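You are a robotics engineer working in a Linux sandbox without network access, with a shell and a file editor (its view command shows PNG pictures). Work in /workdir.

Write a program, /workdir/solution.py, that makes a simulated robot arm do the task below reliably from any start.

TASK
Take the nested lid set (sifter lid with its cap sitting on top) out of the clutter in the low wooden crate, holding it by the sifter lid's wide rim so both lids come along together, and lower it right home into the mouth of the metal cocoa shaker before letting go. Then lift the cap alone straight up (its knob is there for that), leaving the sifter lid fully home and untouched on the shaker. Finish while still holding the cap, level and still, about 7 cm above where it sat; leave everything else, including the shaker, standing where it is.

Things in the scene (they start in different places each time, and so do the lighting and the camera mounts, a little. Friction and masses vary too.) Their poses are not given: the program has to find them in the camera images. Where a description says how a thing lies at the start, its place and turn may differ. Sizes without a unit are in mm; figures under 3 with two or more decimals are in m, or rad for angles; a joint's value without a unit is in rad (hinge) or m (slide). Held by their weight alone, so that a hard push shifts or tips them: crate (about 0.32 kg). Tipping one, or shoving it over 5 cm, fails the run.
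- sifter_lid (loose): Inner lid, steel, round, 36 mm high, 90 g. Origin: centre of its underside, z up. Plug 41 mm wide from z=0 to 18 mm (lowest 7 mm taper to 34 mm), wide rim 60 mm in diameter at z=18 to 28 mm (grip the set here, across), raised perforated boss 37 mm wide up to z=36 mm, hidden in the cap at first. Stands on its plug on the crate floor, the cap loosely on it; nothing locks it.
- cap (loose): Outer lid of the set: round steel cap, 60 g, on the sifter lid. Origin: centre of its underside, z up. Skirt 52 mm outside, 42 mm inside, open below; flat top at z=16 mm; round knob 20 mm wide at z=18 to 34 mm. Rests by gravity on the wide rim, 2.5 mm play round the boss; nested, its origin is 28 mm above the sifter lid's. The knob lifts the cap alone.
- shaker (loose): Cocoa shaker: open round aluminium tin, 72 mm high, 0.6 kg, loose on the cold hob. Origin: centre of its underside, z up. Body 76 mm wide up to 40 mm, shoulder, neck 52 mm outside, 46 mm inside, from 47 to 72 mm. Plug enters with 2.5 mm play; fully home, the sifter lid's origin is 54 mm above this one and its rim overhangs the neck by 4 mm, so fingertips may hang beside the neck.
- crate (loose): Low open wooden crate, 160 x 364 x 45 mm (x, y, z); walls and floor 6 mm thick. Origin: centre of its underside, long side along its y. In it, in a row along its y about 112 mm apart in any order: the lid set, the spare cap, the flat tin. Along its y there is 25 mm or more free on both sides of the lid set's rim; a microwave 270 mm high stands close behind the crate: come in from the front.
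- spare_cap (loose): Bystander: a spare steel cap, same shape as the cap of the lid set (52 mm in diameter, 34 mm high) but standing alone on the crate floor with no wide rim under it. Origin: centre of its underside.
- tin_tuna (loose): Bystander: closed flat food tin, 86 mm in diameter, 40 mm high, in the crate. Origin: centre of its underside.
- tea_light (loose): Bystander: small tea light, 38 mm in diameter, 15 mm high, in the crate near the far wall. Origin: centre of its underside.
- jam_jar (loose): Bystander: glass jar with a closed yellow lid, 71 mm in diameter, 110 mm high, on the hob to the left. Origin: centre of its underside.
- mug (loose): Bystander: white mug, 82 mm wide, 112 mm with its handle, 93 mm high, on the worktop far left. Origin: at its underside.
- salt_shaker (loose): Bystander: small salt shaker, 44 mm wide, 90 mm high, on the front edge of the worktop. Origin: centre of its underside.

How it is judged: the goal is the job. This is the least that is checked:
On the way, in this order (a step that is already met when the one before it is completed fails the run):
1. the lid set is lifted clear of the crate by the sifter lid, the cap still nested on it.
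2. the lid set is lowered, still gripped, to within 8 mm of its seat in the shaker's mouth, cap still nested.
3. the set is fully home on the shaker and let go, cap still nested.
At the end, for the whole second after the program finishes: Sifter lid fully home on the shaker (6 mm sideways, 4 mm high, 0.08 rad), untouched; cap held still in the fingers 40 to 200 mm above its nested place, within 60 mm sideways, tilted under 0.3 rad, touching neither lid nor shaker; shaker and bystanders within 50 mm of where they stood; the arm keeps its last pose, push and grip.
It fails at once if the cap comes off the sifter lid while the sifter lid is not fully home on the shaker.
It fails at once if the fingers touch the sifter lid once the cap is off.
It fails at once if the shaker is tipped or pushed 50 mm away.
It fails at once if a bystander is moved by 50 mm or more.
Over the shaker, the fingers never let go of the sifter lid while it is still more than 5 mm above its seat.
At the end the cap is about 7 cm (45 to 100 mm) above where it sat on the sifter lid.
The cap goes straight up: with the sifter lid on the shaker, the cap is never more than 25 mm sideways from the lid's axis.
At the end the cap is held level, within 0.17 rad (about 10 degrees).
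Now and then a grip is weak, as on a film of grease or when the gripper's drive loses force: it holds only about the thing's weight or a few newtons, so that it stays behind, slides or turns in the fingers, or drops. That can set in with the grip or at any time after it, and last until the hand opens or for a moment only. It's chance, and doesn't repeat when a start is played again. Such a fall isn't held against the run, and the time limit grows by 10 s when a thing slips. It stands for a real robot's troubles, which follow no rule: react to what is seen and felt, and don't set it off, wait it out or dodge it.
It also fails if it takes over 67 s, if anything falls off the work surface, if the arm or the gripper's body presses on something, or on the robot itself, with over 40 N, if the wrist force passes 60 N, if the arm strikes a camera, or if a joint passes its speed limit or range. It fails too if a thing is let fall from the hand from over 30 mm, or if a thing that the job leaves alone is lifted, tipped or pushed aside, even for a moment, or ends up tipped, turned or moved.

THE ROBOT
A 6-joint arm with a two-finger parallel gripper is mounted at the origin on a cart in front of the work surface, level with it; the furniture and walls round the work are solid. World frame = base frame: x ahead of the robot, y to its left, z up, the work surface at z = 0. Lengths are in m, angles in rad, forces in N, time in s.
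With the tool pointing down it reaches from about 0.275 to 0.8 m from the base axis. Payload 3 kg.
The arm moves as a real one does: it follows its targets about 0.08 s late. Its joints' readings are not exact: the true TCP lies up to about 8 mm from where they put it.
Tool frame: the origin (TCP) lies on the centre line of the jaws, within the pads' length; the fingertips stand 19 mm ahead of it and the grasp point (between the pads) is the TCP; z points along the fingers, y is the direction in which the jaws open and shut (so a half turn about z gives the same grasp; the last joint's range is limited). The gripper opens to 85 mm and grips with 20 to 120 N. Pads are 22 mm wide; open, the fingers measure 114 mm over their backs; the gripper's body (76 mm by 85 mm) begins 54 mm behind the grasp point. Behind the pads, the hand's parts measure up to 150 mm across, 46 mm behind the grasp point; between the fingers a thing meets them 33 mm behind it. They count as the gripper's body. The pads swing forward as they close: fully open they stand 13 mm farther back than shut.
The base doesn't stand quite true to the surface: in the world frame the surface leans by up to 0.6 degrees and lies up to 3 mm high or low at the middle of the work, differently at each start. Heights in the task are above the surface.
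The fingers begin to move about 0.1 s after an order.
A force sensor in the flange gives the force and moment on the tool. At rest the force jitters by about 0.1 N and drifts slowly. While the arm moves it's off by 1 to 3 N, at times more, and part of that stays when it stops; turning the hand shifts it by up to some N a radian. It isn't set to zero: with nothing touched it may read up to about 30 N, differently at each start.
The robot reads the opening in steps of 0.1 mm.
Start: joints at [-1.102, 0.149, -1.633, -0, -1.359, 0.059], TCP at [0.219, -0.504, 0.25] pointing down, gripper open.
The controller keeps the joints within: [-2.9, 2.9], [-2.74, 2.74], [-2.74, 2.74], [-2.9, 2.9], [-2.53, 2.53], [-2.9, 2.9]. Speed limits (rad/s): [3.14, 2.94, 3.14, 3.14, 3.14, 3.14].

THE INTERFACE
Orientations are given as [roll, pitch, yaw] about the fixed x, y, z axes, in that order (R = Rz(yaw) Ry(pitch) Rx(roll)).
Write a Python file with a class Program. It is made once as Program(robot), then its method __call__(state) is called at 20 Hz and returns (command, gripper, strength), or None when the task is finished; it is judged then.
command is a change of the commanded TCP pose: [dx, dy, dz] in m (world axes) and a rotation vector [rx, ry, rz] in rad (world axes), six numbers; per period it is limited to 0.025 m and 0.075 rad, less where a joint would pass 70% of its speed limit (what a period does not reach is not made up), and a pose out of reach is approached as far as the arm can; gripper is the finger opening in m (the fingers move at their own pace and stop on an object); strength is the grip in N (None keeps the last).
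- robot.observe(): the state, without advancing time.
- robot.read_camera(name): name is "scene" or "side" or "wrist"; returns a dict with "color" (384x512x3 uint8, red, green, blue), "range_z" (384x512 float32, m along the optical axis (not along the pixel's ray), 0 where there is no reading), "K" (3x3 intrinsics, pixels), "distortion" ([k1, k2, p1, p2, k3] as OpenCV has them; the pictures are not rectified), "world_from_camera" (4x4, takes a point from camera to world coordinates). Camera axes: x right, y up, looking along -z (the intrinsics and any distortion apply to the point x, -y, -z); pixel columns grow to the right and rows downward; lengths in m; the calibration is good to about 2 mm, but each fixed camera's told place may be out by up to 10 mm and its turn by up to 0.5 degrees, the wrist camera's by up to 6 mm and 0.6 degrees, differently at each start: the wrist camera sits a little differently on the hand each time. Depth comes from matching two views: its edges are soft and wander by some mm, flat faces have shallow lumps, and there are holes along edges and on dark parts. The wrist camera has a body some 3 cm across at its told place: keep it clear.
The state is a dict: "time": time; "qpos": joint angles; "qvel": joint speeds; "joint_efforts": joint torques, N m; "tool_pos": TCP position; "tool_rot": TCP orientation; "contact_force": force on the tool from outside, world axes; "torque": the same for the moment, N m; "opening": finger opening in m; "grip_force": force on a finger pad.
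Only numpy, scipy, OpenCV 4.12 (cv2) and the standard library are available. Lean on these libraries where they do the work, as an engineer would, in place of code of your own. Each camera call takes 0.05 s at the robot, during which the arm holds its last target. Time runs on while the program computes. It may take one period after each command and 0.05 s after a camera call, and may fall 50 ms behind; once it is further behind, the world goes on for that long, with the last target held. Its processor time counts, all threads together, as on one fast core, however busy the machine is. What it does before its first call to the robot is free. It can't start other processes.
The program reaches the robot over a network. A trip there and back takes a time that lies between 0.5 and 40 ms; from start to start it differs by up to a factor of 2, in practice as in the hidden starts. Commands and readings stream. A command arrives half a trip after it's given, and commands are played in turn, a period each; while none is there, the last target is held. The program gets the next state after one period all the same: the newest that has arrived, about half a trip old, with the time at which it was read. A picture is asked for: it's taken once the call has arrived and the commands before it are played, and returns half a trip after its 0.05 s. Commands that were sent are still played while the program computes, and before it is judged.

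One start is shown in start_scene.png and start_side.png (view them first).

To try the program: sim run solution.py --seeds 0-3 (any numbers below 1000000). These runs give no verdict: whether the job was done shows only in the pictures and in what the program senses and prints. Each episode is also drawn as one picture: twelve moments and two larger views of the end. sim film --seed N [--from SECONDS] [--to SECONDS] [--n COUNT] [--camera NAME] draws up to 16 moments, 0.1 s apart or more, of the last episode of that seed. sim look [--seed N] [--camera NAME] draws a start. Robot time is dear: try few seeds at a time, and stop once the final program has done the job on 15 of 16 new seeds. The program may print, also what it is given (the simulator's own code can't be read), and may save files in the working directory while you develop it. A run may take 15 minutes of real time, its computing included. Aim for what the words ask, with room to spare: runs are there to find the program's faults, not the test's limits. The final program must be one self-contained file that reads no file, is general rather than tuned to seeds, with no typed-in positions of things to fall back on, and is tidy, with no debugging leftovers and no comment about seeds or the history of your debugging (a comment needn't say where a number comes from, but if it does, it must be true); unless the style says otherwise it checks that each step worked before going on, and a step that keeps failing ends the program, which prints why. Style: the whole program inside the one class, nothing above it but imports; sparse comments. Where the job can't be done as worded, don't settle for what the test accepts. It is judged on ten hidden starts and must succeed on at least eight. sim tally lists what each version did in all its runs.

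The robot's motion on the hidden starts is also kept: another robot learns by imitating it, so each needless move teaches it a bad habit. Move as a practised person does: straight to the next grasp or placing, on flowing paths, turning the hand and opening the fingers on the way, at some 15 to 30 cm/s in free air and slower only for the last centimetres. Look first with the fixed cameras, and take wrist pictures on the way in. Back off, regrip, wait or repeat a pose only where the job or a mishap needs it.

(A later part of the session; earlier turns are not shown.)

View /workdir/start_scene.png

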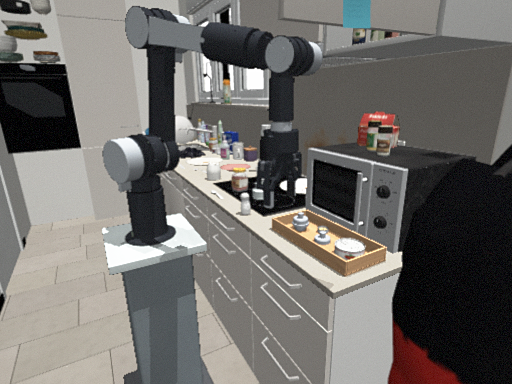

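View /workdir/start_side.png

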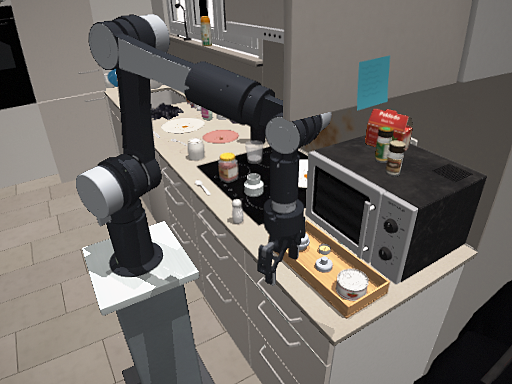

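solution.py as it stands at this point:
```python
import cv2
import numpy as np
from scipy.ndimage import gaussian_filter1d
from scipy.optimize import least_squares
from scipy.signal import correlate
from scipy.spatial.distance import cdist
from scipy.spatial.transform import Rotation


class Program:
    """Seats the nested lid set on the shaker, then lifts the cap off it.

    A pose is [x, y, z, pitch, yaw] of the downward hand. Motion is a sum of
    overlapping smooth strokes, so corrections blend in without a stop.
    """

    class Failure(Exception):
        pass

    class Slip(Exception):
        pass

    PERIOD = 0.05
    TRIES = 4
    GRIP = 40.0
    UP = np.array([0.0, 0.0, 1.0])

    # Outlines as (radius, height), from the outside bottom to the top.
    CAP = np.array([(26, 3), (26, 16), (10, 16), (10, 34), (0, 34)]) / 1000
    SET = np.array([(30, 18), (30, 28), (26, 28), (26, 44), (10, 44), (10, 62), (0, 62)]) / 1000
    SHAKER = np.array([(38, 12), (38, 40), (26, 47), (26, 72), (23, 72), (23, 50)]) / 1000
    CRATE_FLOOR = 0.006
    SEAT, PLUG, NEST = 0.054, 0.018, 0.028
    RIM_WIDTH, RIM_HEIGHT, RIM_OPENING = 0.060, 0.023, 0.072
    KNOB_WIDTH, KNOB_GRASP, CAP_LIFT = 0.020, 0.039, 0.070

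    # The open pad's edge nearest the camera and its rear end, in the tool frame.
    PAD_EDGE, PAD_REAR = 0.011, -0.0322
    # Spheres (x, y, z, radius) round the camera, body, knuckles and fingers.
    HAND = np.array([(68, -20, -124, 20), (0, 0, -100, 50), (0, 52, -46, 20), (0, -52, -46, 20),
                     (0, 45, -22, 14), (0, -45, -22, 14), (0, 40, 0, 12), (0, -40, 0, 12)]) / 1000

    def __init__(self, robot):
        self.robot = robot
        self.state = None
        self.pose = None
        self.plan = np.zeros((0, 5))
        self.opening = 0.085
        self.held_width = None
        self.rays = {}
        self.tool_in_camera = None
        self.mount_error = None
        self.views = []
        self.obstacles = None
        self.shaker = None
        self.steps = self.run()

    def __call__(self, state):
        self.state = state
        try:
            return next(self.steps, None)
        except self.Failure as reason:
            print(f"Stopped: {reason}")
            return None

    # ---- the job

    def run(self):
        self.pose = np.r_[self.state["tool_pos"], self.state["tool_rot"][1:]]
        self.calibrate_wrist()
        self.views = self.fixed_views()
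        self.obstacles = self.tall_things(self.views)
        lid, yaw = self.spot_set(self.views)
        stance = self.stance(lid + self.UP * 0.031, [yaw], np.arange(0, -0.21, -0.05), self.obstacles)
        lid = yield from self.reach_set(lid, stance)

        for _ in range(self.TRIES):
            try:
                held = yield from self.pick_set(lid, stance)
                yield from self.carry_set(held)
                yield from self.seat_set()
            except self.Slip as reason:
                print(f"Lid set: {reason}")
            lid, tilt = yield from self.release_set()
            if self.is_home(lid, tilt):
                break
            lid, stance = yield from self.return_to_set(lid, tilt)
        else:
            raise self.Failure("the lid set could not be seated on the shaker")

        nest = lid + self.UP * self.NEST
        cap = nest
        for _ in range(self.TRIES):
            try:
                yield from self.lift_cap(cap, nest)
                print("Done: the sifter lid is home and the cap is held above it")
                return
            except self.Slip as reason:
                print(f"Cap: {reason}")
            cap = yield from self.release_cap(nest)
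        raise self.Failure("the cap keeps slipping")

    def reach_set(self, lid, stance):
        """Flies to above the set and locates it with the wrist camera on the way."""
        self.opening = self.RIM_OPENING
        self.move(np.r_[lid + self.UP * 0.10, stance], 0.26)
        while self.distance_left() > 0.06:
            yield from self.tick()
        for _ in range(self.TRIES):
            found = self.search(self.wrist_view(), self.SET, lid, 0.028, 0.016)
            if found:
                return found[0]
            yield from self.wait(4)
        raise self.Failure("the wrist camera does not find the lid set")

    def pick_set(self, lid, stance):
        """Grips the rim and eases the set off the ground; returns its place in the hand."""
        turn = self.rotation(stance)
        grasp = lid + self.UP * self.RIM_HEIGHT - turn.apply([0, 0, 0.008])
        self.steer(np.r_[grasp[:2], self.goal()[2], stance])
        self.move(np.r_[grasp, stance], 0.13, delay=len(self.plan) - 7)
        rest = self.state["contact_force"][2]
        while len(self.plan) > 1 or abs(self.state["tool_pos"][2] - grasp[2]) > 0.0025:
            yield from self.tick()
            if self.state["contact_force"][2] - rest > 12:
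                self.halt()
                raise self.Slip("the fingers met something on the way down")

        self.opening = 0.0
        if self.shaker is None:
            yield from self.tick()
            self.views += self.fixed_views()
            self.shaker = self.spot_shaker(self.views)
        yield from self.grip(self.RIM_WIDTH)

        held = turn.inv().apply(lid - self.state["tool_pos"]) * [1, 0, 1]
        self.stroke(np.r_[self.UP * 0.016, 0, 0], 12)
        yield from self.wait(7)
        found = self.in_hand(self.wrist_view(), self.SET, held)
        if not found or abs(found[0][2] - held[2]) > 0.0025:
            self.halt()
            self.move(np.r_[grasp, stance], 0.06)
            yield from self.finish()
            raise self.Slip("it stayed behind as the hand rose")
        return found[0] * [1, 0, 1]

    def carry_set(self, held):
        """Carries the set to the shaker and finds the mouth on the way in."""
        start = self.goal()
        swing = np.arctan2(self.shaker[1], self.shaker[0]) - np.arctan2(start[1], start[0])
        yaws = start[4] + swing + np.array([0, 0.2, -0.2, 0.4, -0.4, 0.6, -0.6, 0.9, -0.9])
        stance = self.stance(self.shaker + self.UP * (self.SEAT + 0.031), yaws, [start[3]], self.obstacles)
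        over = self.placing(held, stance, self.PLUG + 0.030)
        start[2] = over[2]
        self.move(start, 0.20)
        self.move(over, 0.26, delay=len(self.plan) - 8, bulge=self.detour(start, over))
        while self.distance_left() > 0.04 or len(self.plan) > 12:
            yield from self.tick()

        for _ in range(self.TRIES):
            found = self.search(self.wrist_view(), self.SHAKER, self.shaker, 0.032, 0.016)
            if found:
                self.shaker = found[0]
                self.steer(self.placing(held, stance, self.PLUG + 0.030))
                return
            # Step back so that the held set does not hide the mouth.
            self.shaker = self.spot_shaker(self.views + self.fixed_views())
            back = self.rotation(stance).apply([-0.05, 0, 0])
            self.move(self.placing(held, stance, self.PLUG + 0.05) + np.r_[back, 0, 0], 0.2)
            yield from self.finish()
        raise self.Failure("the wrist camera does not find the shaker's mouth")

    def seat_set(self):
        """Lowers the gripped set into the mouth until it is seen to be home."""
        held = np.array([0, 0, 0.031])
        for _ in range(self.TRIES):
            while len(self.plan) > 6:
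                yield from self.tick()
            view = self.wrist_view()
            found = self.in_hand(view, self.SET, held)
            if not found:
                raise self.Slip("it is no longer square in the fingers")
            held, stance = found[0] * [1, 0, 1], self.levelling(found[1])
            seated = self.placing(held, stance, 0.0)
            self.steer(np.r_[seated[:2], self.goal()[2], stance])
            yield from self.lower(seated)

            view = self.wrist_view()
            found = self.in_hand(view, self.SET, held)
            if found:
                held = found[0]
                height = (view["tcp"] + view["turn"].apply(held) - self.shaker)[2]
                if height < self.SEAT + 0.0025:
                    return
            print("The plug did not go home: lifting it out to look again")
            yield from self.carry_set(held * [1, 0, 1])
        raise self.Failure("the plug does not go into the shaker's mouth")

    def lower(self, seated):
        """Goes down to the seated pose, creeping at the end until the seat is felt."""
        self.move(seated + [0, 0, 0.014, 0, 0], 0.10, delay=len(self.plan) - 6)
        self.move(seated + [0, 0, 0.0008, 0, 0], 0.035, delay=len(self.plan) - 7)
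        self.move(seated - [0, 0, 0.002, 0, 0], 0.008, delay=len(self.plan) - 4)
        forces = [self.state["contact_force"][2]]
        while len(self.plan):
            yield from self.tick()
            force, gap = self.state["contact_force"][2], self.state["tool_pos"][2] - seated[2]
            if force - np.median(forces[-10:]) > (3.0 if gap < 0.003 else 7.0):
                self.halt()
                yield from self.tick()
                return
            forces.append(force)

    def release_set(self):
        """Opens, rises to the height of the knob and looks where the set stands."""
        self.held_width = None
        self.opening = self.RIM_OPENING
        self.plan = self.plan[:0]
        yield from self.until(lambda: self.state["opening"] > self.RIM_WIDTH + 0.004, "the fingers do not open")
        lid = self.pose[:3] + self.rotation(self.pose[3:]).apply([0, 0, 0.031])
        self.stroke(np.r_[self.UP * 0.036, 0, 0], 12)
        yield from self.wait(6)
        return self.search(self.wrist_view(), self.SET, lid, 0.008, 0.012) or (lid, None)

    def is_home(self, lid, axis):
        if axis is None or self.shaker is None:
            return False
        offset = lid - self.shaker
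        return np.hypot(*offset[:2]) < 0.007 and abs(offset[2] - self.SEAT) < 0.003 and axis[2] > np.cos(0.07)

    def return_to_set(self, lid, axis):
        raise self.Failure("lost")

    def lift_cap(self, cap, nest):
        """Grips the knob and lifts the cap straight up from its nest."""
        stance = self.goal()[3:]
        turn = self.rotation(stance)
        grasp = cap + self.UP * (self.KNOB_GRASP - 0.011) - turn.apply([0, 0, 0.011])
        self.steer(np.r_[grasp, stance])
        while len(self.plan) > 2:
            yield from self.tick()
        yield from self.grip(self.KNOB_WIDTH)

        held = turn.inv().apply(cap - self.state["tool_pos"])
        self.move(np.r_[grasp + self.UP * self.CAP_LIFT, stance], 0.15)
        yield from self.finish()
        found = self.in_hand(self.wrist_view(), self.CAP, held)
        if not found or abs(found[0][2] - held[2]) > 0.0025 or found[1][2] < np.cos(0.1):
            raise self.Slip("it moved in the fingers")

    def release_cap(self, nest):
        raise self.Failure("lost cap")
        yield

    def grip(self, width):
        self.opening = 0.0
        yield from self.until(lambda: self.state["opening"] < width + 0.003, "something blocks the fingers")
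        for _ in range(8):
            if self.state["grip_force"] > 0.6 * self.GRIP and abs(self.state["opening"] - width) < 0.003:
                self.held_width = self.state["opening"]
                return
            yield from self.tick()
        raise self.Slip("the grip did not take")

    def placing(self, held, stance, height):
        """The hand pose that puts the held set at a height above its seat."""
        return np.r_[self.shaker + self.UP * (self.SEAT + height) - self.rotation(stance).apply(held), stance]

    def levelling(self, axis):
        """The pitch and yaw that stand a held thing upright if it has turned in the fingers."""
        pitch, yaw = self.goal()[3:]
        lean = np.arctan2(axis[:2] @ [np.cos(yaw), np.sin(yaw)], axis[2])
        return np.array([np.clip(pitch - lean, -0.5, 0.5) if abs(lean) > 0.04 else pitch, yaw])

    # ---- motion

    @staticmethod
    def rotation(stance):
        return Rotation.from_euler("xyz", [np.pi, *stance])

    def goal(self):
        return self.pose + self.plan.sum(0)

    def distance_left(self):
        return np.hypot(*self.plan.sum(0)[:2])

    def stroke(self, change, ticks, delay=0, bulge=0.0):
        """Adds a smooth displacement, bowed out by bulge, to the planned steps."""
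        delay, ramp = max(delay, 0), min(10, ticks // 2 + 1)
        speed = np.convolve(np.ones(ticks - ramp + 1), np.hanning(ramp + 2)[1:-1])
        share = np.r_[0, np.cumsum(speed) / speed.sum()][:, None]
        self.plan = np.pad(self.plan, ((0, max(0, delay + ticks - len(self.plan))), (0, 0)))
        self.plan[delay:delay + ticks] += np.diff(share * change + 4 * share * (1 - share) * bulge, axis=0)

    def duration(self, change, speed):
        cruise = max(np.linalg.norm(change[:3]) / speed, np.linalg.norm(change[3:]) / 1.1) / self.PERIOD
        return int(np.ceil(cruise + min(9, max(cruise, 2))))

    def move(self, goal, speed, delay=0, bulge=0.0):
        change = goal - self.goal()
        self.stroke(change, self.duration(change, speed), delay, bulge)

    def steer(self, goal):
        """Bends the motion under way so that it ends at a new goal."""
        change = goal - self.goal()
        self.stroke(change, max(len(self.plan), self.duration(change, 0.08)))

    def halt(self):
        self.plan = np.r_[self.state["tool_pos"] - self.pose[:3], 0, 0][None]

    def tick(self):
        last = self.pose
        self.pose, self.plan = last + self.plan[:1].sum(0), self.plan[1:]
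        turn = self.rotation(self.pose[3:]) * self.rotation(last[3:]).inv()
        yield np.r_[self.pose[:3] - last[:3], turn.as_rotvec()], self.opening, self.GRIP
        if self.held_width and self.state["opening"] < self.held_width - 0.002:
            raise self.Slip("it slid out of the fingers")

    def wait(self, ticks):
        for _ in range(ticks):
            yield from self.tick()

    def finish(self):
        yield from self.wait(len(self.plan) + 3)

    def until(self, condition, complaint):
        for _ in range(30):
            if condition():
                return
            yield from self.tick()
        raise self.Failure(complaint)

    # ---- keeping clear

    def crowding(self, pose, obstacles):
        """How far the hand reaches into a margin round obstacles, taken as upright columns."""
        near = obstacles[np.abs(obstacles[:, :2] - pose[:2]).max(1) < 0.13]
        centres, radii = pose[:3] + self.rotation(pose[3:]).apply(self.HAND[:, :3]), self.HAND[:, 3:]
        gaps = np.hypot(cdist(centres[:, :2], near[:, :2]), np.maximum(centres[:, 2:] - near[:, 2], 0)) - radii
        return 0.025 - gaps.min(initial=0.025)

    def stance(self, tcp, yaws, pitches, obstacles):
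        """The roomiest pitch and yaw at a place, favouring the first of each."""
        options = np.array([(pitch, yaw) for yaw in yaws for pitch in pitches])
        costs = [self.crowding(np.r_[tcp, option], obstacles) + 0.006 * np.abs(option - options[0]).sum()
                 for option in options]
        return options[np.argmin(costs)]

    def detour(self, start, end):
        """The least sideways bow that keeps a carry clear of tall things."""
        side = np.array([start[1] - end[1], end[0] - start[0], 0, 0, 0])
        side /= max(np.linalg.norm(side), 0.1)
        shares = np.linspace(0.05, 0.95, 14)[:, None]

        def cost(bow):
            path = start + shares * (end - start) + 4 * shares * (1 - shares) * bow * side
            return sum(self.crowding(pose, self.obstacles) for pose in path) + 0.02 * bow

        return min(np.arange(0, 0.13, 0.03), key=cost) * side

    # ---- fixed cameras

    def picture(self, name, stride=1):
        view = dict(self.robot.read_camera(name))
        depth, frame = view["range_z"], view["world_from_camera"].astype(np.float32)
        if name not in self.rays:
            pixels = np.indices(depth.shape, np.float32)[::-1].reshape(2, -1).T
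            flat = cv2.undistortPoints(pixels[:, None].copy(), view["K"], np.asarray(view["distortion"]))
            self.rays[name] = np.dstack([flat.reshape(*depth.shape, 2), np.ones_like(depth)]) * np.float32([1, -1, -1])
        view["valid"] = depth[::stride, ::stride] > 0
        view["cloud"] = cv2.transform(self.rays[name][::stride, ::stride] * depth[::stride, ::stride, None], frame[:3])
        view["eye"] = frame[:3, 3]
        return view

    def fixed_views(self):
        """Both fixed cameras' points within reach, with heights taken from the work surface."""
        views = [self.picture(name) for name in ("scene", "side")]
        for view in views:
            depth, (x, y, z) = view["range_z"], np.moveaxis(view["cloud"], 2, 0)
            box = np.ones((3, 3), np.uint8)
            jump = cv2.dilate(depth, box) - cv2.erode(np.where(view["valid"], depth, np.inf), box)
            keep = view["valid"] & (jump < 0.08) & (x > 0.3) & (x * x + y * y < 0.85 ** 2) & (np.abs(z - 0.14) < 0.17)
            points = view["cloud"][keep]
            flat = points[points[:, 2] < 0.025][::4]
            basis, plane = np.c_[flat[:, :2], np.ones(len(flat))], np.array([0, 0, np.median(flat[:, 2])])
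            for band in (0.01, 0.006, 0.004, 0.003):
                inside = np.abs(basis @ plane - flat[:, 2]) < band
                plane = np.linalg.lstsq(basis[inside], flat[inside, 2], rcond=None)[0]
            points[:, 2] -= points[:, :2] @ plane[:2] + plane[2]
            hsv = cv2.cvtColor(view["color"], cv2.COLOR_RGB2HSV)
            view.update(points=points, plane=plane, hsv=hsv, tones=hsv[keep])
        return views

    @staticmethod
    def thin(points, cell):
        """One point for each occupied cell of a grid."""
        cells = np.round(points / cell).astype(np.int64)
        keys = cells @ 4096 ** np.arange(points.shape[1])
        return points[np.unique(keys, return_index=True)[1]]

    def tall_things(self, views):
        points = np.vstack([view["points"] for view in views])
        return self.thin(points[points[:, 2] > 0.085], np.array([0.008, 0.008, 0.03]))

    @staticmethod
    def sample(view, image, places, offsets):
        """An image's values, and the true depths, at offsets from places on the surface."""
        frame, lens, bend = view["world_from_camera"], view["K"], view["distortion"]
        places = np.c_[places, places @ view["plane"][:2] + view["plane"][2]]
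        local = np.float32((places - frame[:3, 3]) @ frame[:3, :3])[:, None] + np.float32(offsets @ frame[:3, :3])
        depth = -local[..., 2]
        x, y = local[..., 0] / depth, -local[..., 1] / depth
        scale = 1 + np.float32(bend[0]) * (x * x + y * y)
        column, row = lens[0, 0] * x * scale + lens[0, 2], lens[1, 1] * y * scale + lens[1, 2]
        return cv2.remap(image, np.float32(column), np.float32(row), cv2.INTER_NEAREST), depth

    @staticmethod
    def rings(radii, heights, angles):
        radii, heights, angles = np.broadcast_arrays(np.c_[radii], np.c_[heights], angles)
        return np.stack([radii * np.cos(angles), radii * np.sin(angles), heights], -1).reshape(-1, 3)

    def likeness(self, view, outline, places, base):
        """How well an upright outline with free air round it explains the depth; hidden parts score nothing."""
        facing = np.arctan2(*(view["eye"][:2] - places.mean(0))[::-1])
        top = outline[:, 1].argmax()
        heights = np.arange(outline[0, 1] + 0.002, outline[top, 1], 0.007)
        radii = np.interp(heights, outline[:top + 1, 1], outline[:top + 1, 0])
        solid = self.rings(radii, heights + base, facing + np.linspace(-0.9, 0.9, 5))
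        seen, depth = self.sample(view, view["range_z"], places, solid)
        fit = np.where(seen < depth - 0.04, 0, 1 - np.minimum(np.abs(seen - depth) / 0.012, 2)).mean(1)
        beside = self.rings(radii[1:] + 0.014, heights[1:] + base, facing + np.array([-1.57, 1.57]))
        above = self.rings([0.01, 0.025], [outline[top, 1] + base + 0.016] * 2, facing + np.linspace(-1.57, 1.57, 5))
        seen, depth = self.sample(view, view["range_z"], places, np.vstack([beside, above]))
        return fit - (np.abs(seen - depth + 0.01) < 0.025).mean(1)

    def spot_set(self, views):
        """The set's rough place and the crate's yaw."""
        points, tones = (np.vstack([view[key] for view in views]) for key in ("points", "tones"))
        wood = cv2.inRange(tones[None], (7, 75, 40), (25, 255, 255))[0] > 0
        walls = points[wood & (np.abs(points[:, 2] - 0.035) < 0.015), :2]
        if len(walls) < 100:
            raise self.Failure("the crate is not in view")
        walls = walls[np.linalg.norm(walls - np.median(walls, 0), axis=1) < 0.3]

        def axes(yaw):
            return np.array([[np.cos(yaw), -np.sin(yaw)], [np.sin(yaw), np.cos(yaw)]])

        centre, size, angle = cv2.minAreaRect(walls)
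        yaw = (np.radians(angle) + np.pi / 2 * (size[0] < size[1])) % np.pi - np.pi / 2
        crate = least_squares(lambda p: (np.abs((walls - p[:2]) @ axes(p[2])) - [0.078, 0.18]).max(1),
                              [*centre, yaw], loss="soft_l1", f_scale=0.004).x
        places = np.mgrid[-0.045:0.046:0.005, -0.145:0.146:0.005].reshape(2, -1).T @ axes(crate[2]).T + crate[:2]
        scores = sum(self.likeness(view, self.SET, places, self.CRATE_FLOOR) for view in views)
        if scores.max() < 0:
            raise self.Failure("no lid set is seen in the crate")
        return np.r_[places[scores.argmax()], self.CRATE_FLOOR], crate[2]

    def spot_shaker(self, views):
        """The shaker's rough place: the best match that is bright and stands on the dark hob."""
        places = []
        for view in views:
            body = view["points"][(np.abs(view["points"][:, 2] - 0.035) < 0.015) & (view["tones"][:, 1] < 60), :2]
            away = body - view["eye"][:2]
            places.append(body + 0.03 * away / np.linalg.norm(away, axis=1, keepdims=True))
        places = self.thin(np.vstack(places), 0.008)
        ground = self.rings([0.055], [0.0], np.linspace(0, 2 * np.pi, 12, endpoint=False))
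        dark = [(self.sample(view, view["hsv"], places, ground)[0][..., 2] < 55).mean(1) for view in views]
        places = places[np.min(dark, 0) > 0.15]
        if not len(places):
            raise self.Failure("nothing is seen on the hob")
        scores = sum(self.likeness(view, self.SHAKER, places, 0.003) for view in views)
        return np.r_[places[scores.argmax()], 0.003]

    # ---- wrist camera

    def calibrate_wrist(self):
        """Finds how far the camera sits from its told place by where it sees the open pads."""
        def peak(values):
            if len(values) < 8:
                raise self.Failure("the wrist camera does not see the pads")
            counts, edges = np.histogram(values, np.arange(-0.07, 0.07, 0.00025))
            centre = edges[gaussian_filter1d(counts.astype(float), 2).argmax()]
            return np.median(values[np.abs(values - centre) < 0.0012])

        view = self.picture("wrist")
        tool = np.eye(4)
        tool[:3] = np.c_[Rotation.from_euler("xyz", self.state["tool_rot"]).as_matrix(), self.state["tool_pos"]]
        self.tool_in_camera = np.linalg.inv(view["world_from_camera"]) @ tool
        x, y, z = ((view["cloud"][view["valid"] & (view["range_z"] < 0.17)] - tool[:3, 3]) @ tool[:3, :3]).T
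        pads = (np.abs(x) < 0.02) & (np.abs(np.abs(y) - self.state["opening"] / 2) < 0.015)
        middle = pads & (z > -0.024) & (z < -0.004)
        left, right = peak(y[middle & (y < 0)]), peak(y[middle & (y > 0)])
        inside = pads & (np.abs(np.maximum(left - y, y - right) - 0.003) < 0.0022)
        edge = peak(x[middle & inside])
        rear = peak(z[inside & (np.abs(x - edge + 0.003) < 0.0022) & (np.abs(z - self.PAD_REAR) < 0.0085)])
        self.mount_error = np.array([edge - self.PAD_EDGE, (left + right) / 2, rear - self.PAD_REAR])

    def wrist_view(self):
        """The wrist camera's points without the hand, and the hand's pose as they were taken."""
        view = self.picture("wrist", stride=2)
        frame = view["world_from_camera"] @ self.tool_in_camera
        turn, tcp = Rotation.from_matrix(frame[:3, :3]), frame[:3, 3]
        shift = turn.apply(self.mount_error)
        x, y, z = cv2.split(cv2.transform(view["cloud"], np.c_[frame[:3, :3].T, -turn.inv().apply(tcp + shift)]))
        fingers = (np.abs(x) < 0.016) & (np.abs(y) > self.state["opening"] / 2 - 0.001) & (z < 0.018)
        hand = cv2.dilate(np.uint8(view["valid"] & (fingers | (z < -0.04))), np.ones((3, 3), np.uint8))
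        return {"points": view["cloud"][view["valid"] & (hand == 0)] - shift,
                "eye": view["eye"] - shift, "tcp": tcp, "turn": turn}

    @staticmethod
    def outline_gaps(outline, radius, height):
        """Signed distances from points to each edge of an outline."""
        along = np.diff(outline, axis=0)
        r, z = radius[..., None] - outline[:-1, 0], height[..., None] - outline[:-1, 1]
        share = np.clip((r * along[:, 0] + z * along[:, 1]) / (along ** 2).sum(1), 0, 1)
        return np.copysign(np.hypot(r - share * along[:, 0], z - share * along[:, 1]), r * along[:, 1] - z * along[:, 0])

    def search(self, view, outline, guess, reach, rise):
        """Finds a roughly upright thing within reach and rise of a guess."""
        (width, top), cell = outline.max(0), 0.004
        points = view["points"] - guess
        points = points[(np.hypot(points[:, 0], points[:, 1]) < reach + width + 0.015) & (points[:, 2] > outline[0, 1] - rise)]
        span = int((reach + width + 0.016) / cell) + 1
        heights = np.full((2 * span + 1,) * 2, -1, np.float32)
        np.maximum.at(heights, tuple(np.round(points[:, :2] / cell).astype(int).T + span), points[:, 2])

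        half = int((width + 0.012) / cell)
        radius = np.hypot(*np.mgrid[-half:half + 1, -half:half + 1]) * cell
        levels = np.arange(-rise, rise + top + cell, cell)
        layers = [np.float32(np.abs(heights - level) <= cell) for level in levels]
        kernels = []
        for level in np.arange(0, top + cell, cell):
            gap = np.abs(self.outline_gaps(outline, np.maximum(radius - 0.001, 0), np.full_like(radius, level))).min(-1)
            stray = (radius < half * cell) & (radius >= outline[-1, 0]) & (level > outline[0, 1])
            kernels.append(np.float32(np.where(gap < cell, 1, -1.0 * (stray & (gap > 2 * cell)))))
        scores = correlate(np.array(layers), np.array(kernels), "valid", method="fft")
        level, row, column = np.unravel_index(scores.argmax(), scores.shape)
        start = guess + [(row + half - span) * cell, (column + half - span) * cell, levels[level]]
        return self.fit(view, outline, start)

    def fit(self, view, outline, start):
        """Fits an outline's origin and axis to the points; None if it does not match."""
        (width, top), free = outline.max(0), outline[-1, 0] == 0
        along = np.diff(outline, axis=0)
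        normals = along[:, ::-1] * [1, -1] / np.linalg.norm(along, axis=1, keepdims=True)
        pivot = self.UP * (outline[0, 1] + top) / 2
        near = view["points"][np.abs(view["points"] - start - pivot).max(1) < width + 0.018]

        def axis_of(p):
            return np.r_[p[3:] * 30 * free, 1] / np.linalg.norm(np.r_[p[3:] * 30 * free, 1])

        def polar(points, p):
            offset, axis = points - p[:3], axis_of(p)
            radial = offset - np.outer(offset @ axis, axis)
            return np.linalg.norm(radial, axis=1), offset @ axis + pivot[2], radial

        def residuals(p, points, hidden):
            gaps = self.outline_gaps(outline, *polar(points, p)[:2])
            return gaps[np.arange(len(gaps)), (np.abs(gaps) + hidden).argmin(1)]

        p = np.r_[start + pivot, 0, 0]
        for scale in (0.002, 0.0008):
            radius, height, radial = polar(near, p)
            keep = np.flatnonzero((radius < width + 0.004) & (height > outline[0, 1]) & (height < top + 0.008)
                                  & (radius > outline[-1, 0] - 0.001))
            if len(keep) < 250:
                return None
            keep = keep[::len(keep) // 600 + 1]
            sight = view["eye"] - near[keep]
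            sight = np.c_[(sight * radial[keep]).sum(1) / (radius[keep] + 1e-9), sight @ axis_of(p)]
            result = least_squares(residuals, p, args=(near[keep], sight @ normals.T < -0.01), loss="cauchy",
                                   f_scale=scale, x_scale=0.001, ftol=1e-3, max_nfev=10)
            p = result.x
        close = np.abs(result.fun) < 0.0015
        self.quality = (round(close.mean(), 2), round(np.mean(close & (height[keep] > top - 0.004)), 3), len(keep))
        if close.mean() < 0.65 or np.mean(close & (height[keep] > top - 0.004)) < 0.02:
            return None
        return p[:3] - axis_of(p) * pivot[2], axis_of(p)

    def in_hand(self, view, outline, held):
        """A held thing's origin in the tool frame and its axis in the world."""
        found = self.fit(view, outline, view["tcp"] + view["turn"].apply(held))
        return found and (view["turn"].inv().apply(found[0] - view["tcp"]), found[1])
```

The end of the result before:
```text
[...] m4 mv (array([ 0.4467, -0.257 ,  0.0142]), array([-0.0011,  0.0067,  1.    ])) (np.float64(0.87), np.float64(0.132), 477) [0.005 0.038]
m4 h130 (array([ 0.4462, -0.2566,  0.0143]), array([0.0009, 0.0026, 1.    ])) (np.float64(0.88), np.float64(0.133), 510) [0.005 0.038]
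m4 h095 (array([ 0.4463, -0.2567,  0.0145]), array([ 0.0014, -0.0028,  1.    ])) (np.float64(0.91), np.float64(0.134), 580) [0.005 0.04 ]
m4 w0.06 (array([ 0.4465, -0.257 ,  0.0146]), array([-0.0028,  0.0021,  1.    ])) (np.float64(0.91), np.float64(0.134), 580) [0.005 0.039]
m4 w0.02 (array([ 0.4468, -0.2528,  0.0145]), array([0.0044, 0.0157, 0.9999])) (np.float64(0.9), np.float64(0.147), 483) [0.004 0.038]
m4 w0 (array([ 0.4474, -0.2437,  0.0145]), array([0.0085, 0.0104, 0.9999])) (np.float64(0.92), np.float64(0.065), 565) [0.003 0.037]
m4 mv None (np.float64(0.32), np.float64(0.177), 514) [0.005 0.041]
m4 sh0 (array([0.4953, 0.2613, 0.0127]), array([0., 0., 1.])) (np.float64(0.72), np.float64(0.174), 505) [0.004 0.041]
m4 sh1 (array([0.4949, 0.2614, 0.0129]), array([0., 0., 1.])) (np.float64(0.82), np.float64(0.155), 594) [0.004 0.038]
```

```bash
cd /workdir; cat > v4.py <<'E'
import pickle,glob,time,numpy as np,cv2
from solution import Program
np.set_printoptions(suppress=True,precision=3,linewidth=200)
class R:
    def read_camera(s,n): return s.d[n]
r=R();U=[];C=[]
for f in sorted(glob.glob('data/s??.pkl')):
    r.d=pickle.load(open(f,'rb'));p=Program(r);p.state=r.d['st']
    V=p.fixed_views();P=p.tall_things(V);P=P[np.argsort(P[:,2])]
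    a=np.zeros((260,600,3),np.uint8)
    for q in P: cv2.circle(a,(int((0.6-q[1])/.002),int((0.8-q[0])/.002)),1,[int(x) for x in cv2.applyColorMap(np.uint8([[q[2]/.32*255]]),cv2.COLORMAP_TURBO)[0,0]],-1)
    U.append(a)
    h=P[(np.abs(P[:,1]+.4)<.05)&(P[:,0]>.5)];print(f,'handle',np.percentile(h[:,0],[0,3]),end=' ')
    for name,c in(('glass',(0.678,0.398)),('best',p.spot_shaker(V)[:2])):
      for v in V:
        m=np.linalg.norm(v['points'][:,:2]-c,axis=1)<0.05;z=v['points'][m,2];k=(z>0.015)
        print(name,m.sum(),np.percentile(z,97).round(3) if m.any() else 0,np.percentile(v['tones'][m][k,2],[50,80]) if k.any() else 0,end=' | ')
    print()
cv2.imwrite('b.png',np.vstack([np.hstack(U[i:i+3]) for i in range(0,12,3)]))
E
python3 v4.py
```

View /workdir/b.png

```text
data/s00.pkl handle [0.559 0.564] glass 0 0 0 | glass 308 0.077 [173. 201.] | best 160 0.045 [155. 182.] | best 0 0 0 | 
data/s01.pkl handle [0.554 0.56 ] glass 22 0.034 [184. 184.] | glass 318 0.08 [146. 174.] | best 46 0.054 [145.  167.6] | best 349 0.065 [137.  193.2] | 
data/s02.pkl handle [0.553 0.56 ] glass 0 0 0 | glass 276 0.084 [155.  171.6] | best 158 0.066 [124.5 198.8] | best 371 0.067 [109. 202.] | 
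data/s03.pkl handle [0.549 0.556] glass 15 0.018 [129. 129.] | glass 334 0.077 [157. 195.] | best 188 0.07 [154.  163.2] | best 357 0.064 [152.  163.4] | 
data/s04.pkl handle [0.55  0.555] glass 1 0.049 [176. 176.] | glass 316 0.076 [141. 169.] | best 211 0.07 [162.  200.4] | best 359 0.063 [137.  209.8] | 
data/s05.pkl handle [0.547 0.555] glass 39 0.024 [189.5 202.6] | glass 288 0.074 [174. 197.] | best 46 0.028 [190.  203.2] | best 316 0.074 [173. 195.] | 
data/s06.pkl handle [0.56  0.564] glass 1 0.011 0 | glass 347 0.075 [155. 169.] | best 32 0.041 [151. 159.] | best 380 0.07 [143.  223.8] | 
data/s07.pkl handle [0.545 0.554] glass 32 0.08 [194.  203.4] | glass 339 0.076 [166. 192.] | best 176 0.065 [144.  202.2] | best 333 0.064 [134.  253.2] | 
data/s08.pkl handle [0.554 0.563] glass 110 0.078 [189. 200.] | glass 280 0.077 [174.5 204. ] | best 296 0.068 [185. 235.] | best 412 0.065 [166. 250.] | 
data/s09.pkl handle [0.551 0.555] glass 33 0.087 [198.  206.4] | glass 319 0.081 [167. 194.] | best 172 0.069 [148. 221.] | best 369 0.065 [140.  222.2] | 
data/s10.pkl handle [0.554 0.562] glass 71 0.075 [185.  189.8] | glass 341 0.076 [165. 183.] | best 61 0.075 [186.  191.2] | best 344 0.076 [161. 183.] | 
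data/s11.pkl handle [0.545 0.549] glass 20 0.084 [149. 155.] | glass 289 0.072 [146.  167.2] | best 110 0.065 [135.5 142. ] | best 373 0.064 [152. 158.] | 
data/s12.pkl handle [0.546 0.555] glass 0 0 0 | glass 285 0.074 [171. 190.] | best 38 0.031 [133. 138.] | best 323 0.068 [154. 255.] | 
data/s13.pkl handle [0.552 0.556] glass 3 0.01 0 | glass 291 0.075 [174. 192.] | best 195 0.069 [145.  187.8] | best 352 0.064 [154. 246.] | 
data/s14.pkl handle [0.547 0.556] glass 23 0.071 [168.  169.8] | glass 349 0.078 [160. 182.] | best 248 0.069 [157. 173.] | best 450 0.063 [146. 204.] | 
data/s15.pkl handle [0.553 0.557] glass 126 0.08 [176. 194.] | glass 245 0.081 [155.5 182. ] | best 122 0.08 [177.  198.2] | best 250 0.081 [155.  181.8] |
```

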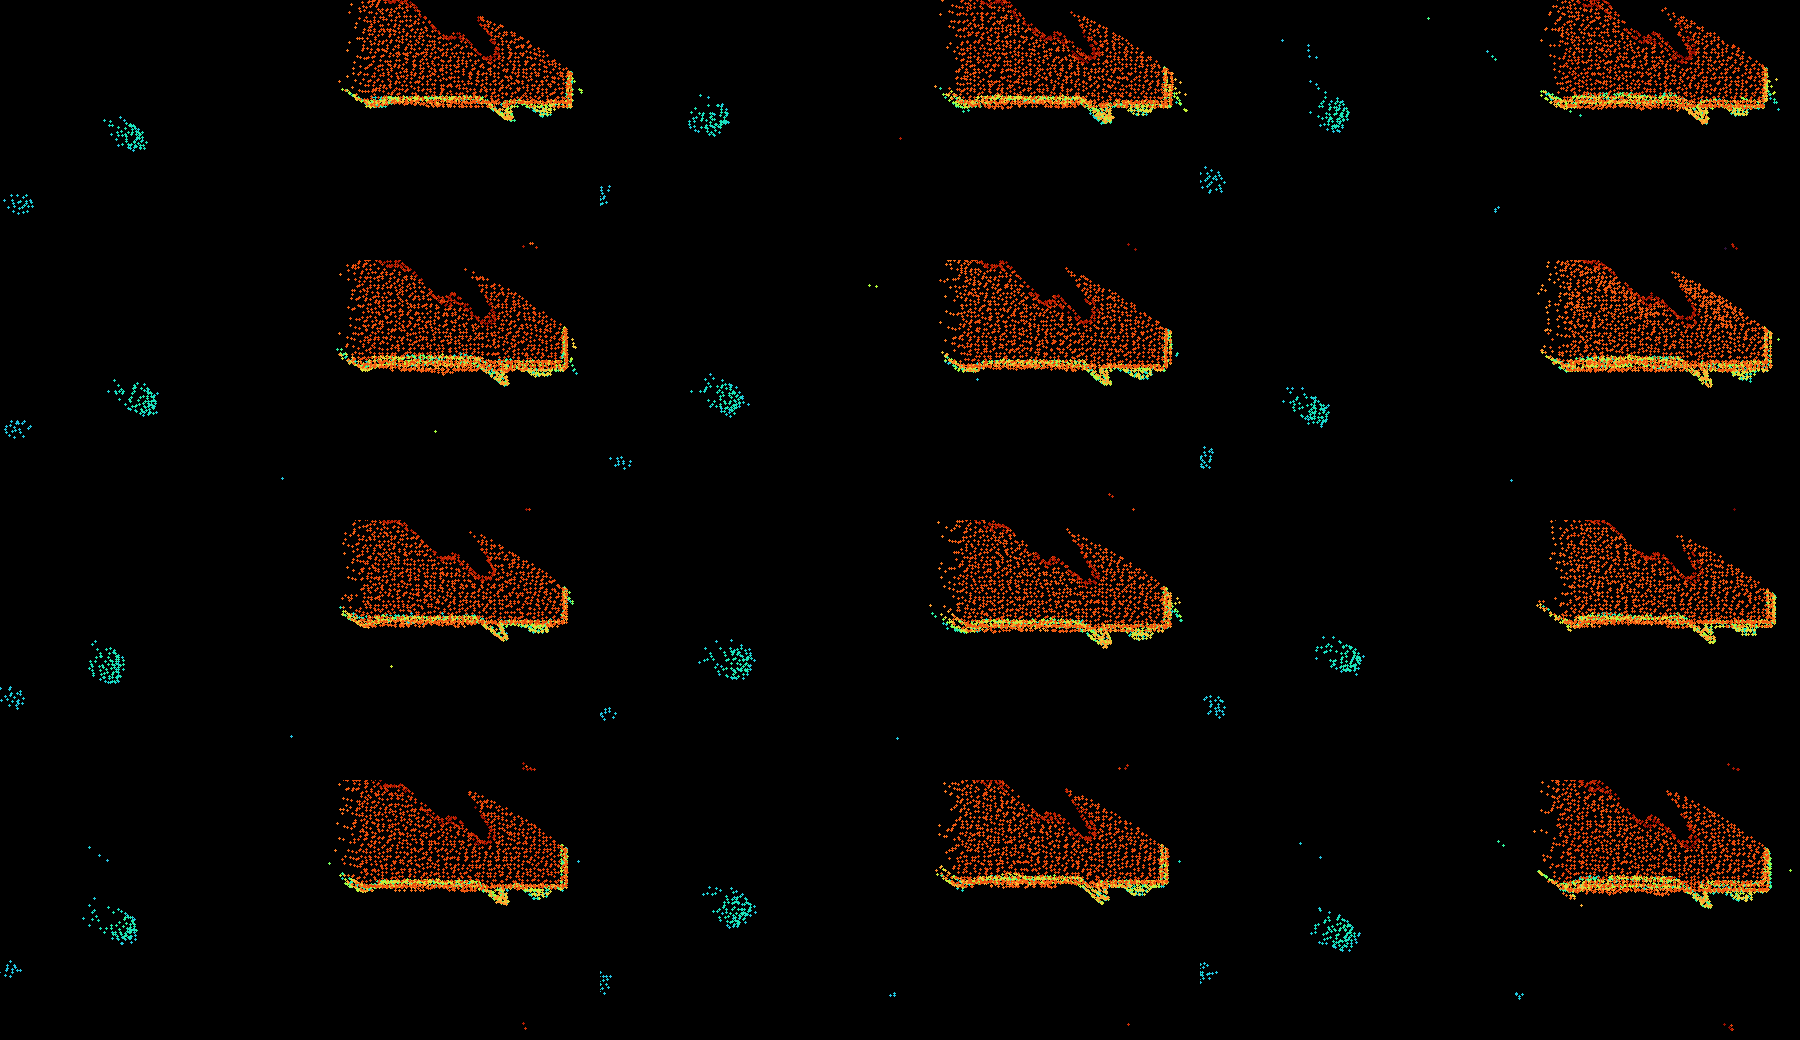

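```bash
cd /workdir; python3 - <<'E'
s=open('solution.py').read()
s=s.replace('''        return self.thin(points[points[:, 2] > 0.085], np.array([0.008, 0.008, 0.03]))
''','''        points = self.thin(points[points[:, 2] > 0.085], np.array([0.008, 0.008, 0.015]))
        return points[KDTree(points).query_ball_point(points, 0.015, return_length=True) > 4]
''')
s=s.replace("from scipy.spatial.distance","from scipy.spatial import KDTree\nfrom scipy.spatial.distance")
s=s.replace("+ 0.02 * bow","+ 0.2 * bow").replace("np.arange(0, 0.13, 0.03)","np.arange(0, 0.11, 0.02)")
s=s.replace("places = places[np.min(dark, 0) > 0.15]","places = places[(np.min(dark, 0) > 0.15) & (np.hypot(*places.T) < self.WORK_RADIUS)]")
s=s.replace("    GRIP = 40.0\n","    GRIP = 40.0\n    WORK_RADIUS = 0.74\n")
open('solution.py','w').write(s)
E
OMP_NUM_THREADS=1 OPENBLAS_NUM_THREADS=1 python3 off.py | head -16
cat > devtail.py <<'E'


import pickle, time
Base = Program
class Program(Base):
    def __init__(s, robot):
        s.log=[];s.pics=[];s.ev=[];s.quality=None
        class R:
            def read_camera(_, n):
                v=robot.read_camera(n);s.pics.append((n,v,s.state,s.phase()));return v
        Base.__init__(s,R())
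    def phase(s):
        g=s.steps;n=[]
        import inspect
        if g.gi_running: return '/'.join(f.function for f in inspect.stack(0)[::-1] if f.function in PH)
        while g is not None:
            if g.__name__ in PH:n.append(g.__name__)
            g=g.gi_yieldfrom
        return '/'.join(n)
    def fit(s,view,outline,start):
        s.quality=None;f=Base.fit(s,view,outline,start)
        np.set_printoptions(suppress=True,precision=1)
        print('%.2f fit'%s.state['time'],s.pics[-1][3],len(outline),f and ((f[0]*1000),'tool',view['turn'].inv().apply(f[0]-view['tcp'])*1000,'tilt',f[1][:2]*1000),s.quality and [float(q) for q in s.quality])
        return f
    def __call__(s, st):
        try: o=Base.__call__(s,st)
        except Exception:
            import traceback;print(traceback.format_exc());o=None
        o=s.meddle(o)
        s.log.append((st,s.pose.copy(),s.opening,s.phase()))
        if o is None: pickle.dump((s.log,s.pics),open('/workdir/data/r%d.pkl'%SEED,'wb'))
        return o
    def meddle(s,o): return o
PH={k for k in vars(Base) if k.endswith(('_set','_cap'))}|{'lower','grip'}
E
cat > dev.sh <<'E'
#!/bin/bash
# dev.sh seed...   runs the solution with logging
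for s in "$@"; do (cat solution.py devtail.py $EXTRA; echo "SEED=$s") > dev_$s.py; sim run dev_$s.py --seeds $s > data/o$s.txt 2>&1 & 
while [ $(jobs -r | wc -l) -ge 4 ]; do sleep 1; done; done; wait
for s in "$@"; do sed 's/array//g' data/o$s.txt | grep -v '^1 run'; rm dev_$s.py; done
E
chmod +x dev.sh; cat > tr.py <<'E'
import pickle,numpy as np,sys
np.set_printoptions(suppress=True,linewidth=200,precision=1)
log,_=pickle.load(open('data/r%s.pkl'%sys.argv[1],'rb'))
a,b=(float(x) for x in sys.argv[2:4]) if len(sys.argv)>3 else (0,99)
for s,p,w,ph in log:
  if a<=s['time']<=b: print('%.2f'%s['time'],p[:3]*1000,(s['tool_pos']-p[:3])*1000,'F',s['contact_force']-log[0][0]['contact_force'],'%.0f %.1f g%.1f'%(w*1e3,s['opening']*1e3,s['grip_force']),ph)
E
./dev.sh 0 4
```

```text
s00 [-1.8662 -4.1566 -0.8673] [ 0.4542 -0.2581] [ 0.     -0.1225] [0.6118 0.0154] [0.     0.4194] 0.0 [-0.0347  0.02  ] 3173 [0.145 0.003 0.026]
s01 [-2.6593  1.8136 -1.4225] [ 0.4507 -0.4362] [-0.1    -0.0256] [0.5883 0.2127] [-0.1     1.0905] 0.0 [-0.0196  0.0041] 3272 [0.122 0.002 0.017]
s02 [ 0.5699  0.0287 -1.7923] [ 0.4567 -0.2972] [0.    0.087] [0.5404 0.1655] [0.     0.9611] 0.0 [-0.  0.] 3349 [0.095 0.003 0.017]
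s03 [-3.8848  0.4338  0.4658] [ 0.4244 -0.1508] [ 0.     -0.0659] [0.5004 0.0894] [0.     0.4522] 0.0 [-0.  0.] 3535 [0.093 0.003 0.017]
s04 [ 1.3724 -0.1383  5.5252] [ 0.4416 -0.2491] [ 0.     -0.0658] [0.4884 0.2589] [0.     0.9353] 0.0 [-0.  0.] 3266 [0.131 0.005 0.03 ]
s05 [4.0251 1.3751 3.4462] [ 0.4529 -0.3497] [ 0.     -0.0041] [0.5354 0.0368] [0.    0.722] 0.0 [-0.0196  0.0042] 3519 [0.145 0.006 0.029]
s06 [ 0.4204  1.5822 -4.2416] [ 0.4436 -0.2275] [ 0.     -0.0639] [0.5425 0.1301] [0.     0.6453] 0.0 [-0.  0.] 3023 [0.138 0.003 0.021]
s07 [ 0.1136 -1.9729 -0.7874] [ 0.4517 -0.3191] [0.     0.0709] [0.5438 0.1764] [0.     0.9996] 0.0 [-0.  0.] 3460 [0.135 0.004 0.026]
s08 [-1.1569 -2.4336 -1.0068] [ 0.4664 -0.3552] [ 0.     -0.0211] [0.4778 0.1   ] [0.     0.8361] 0.0 [-0.  0.] 3352 [0.139 0.003 0.024]
s09 [ 0.0477  2.0895 -1.4494] [ 0.4257 -0.3673] [ 0.     -0.0515] [0.4615 0.1752] [0.     1.0232] 0.0 [-0.  0.] 3079 [0.139 0.003 0.022]
s10 [-2.9062 -3.8602  3.0594] [ 0.4489 -0.294 ] [ 0.     -0.1177] [0.5171 0.0523] [0.     0.5629] 0.0 [-0.  0.] 3522 [0.139 0.004 0.024]
s11 [-4.4325  1.3674  2.0069] [ 0.4508 -0.4188] [-0.15    0.0121] [0.5728 0.2266] [-0.15    1.1375] 0.0 [-0.0197  0.0037] 3713 [0.142 0.004 0.033]
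s12 [ 2.254  -0.5646 -3.2839] [ 0.46   -0.2922] [0.     0.0572] [0.566  0.1899] [0.     0.9469] 0.0 [-0.0195  0.0043] 3106 [0.137 0.005 0.025]
s13 [ 0.1138  2.6318 -2.5404] [ 0.4393 -0.1831] [0.     0.0401] [0.4952 0.1278] [0.     0.6876] 0.0 [-0.  0.] 2987 [0.137 0.003 0.021]
s14 [-1.9573  1.1679 -1.3549] [ 0.4327 -0.2546] [0.     0.0753] [0.4636 0.0635] [0.     0.7434] 0.0 [-0.  0.] 3029 [0.136 0.003 0.021]
s15 [ 1.1272 -5.451  -3.125 ] [ 0.4584 -0.2625] [0.     0.0535] [0.5648 0.1139] [0.     0.7726] 0.0 [-0.  0.] 3167 [0.133 0.002 0.021]
seed 0: ran (11.59 s)
  peaks (forces smoothed over 0.04 s; joint_speed as a share of its limit): {'wrist_N': 24.49, 'joint_speed': 0.25}
  printed:
    1.27 fit reach_set 7 (([ 449.8, -439.4,   12.7]), 'tool', ([ 50.3, -33.8, 136.8]), 'tilt', ([-11.7,  -2.8])) [0.77, 0.134, 491.0]
    2.92 fit pick_set 7 (([ 448.2, -439. ,   13. ]), 'tool', ([-4.2, -0.2, 32. ]), 'tilt', ([ -4. , -15.3])) [0.93, 0.154, 579.0]
    6.08 fit carry_set 6 (([591.2, 209.7,  15.3]), 'tool', ([ 29.3,  -8.1, 132.3]), 'tilt', ([0., 0.])) [0.69, 0.146, 567.0]
    6.23 fit seat_set 7 (([582.5, 193.8, 110. ]), 'tool', ([-2.9, -0.3, 32.1]), 'tilt', ([ 4.7, -8.3])) [0.96, 0.171, 560.0]
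    7.79 fit seat_set 7 (([591.5, 209.4,  69.1]), 'tool', ([-2.9, -0.2, 32. ]), 'tilt', ([ 5.9, -1.9])) [0.94, 0.166, 565.0]
    8.36 fit release_set 7 (([591.5, 209.5,  69. ]), 'tool', ([ 0.5,  2.6, 34.3]), 'tilt', ([ 0.2, -6.3])) [0.93, 0.173, 560.0]
    10.22 fit lift_cap 5 (([592. , 208.7, 166.9]), 'tool', ([-3.3,  0.5, 39.9]), 'tilt', ([ 4.8, -7.8])) [0.97, 0.234, 560.0]
    Done: the sifter lid is home and the cap is held above it
seed 0 drawn, picture: /workdir/pics/film_20_0.png
seed 4: ran (11.27 s, 0.05 s of it while the program computed)
  peaks (forces smoothed over 0.04 s; joint_speed as a share of its limit): {'wrist_N': 27.75, 'joint_speed': 0.18}
  printed:
    1.68 fit reach_set 7 (([ 446.7, -256.4,   14.3]), 'tool', ([ 32.9, -64.3, 126.7]), 'tilt', ([9. , 9.2])) [0.87, 0.131, 498.0]
    3.32 fit pick_set 7 (([ 446.1, -256.4,   16. ]), 'tool', ([-0.4,  0.2, 31.4]), 'tilt', ([3.3, 3.4])) [0.96, 0.153, 596.0]
    5.88 fit carry_set 6 (([495. , 261.5,  12.7]), 'tool', ([ 48.7, -30.9, 129.8]), 'tilt', ([0., 0.])) [0.66, 0.142, 493.0]
    6.00 fit seat_set 7 (([485.7, 226.5, 110.1]), 'tool', ([ 1.1, -1.4, 31.4]), 'tilt', ([-6.5,  4.8])) [0.95, 0.172, 574.0]
    7.47 fit seat_set 7 (([494.1, 262.4,  67.5]), 'tool', ([ 1. , -1.3, 31.2]), 'tilt', ([ 4. , 11.9])) [0.95, 0.179, 580.0]
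    8.03 fit release_set 7 (([493.9, 262.1,  67.3]), 'tool', ([ 4.7,  0.9, 34. ]), 'tilt', ([ 6. , 10.1])) [0.93, 0.162, 591.0]
    9.90 fit lift_cap 5 (([494.1, 262.5, 164.8]), 'tool', ([ 0.3,  0.1, 40.3]), 'tilt', ([ 3.2, 14.2])) [0.95, 0.208, 568.0]
    Done: the sifter lid is home and the cap is held above it
seed 4 drawn, picture: /workdir/pics/film_19_4.png
```

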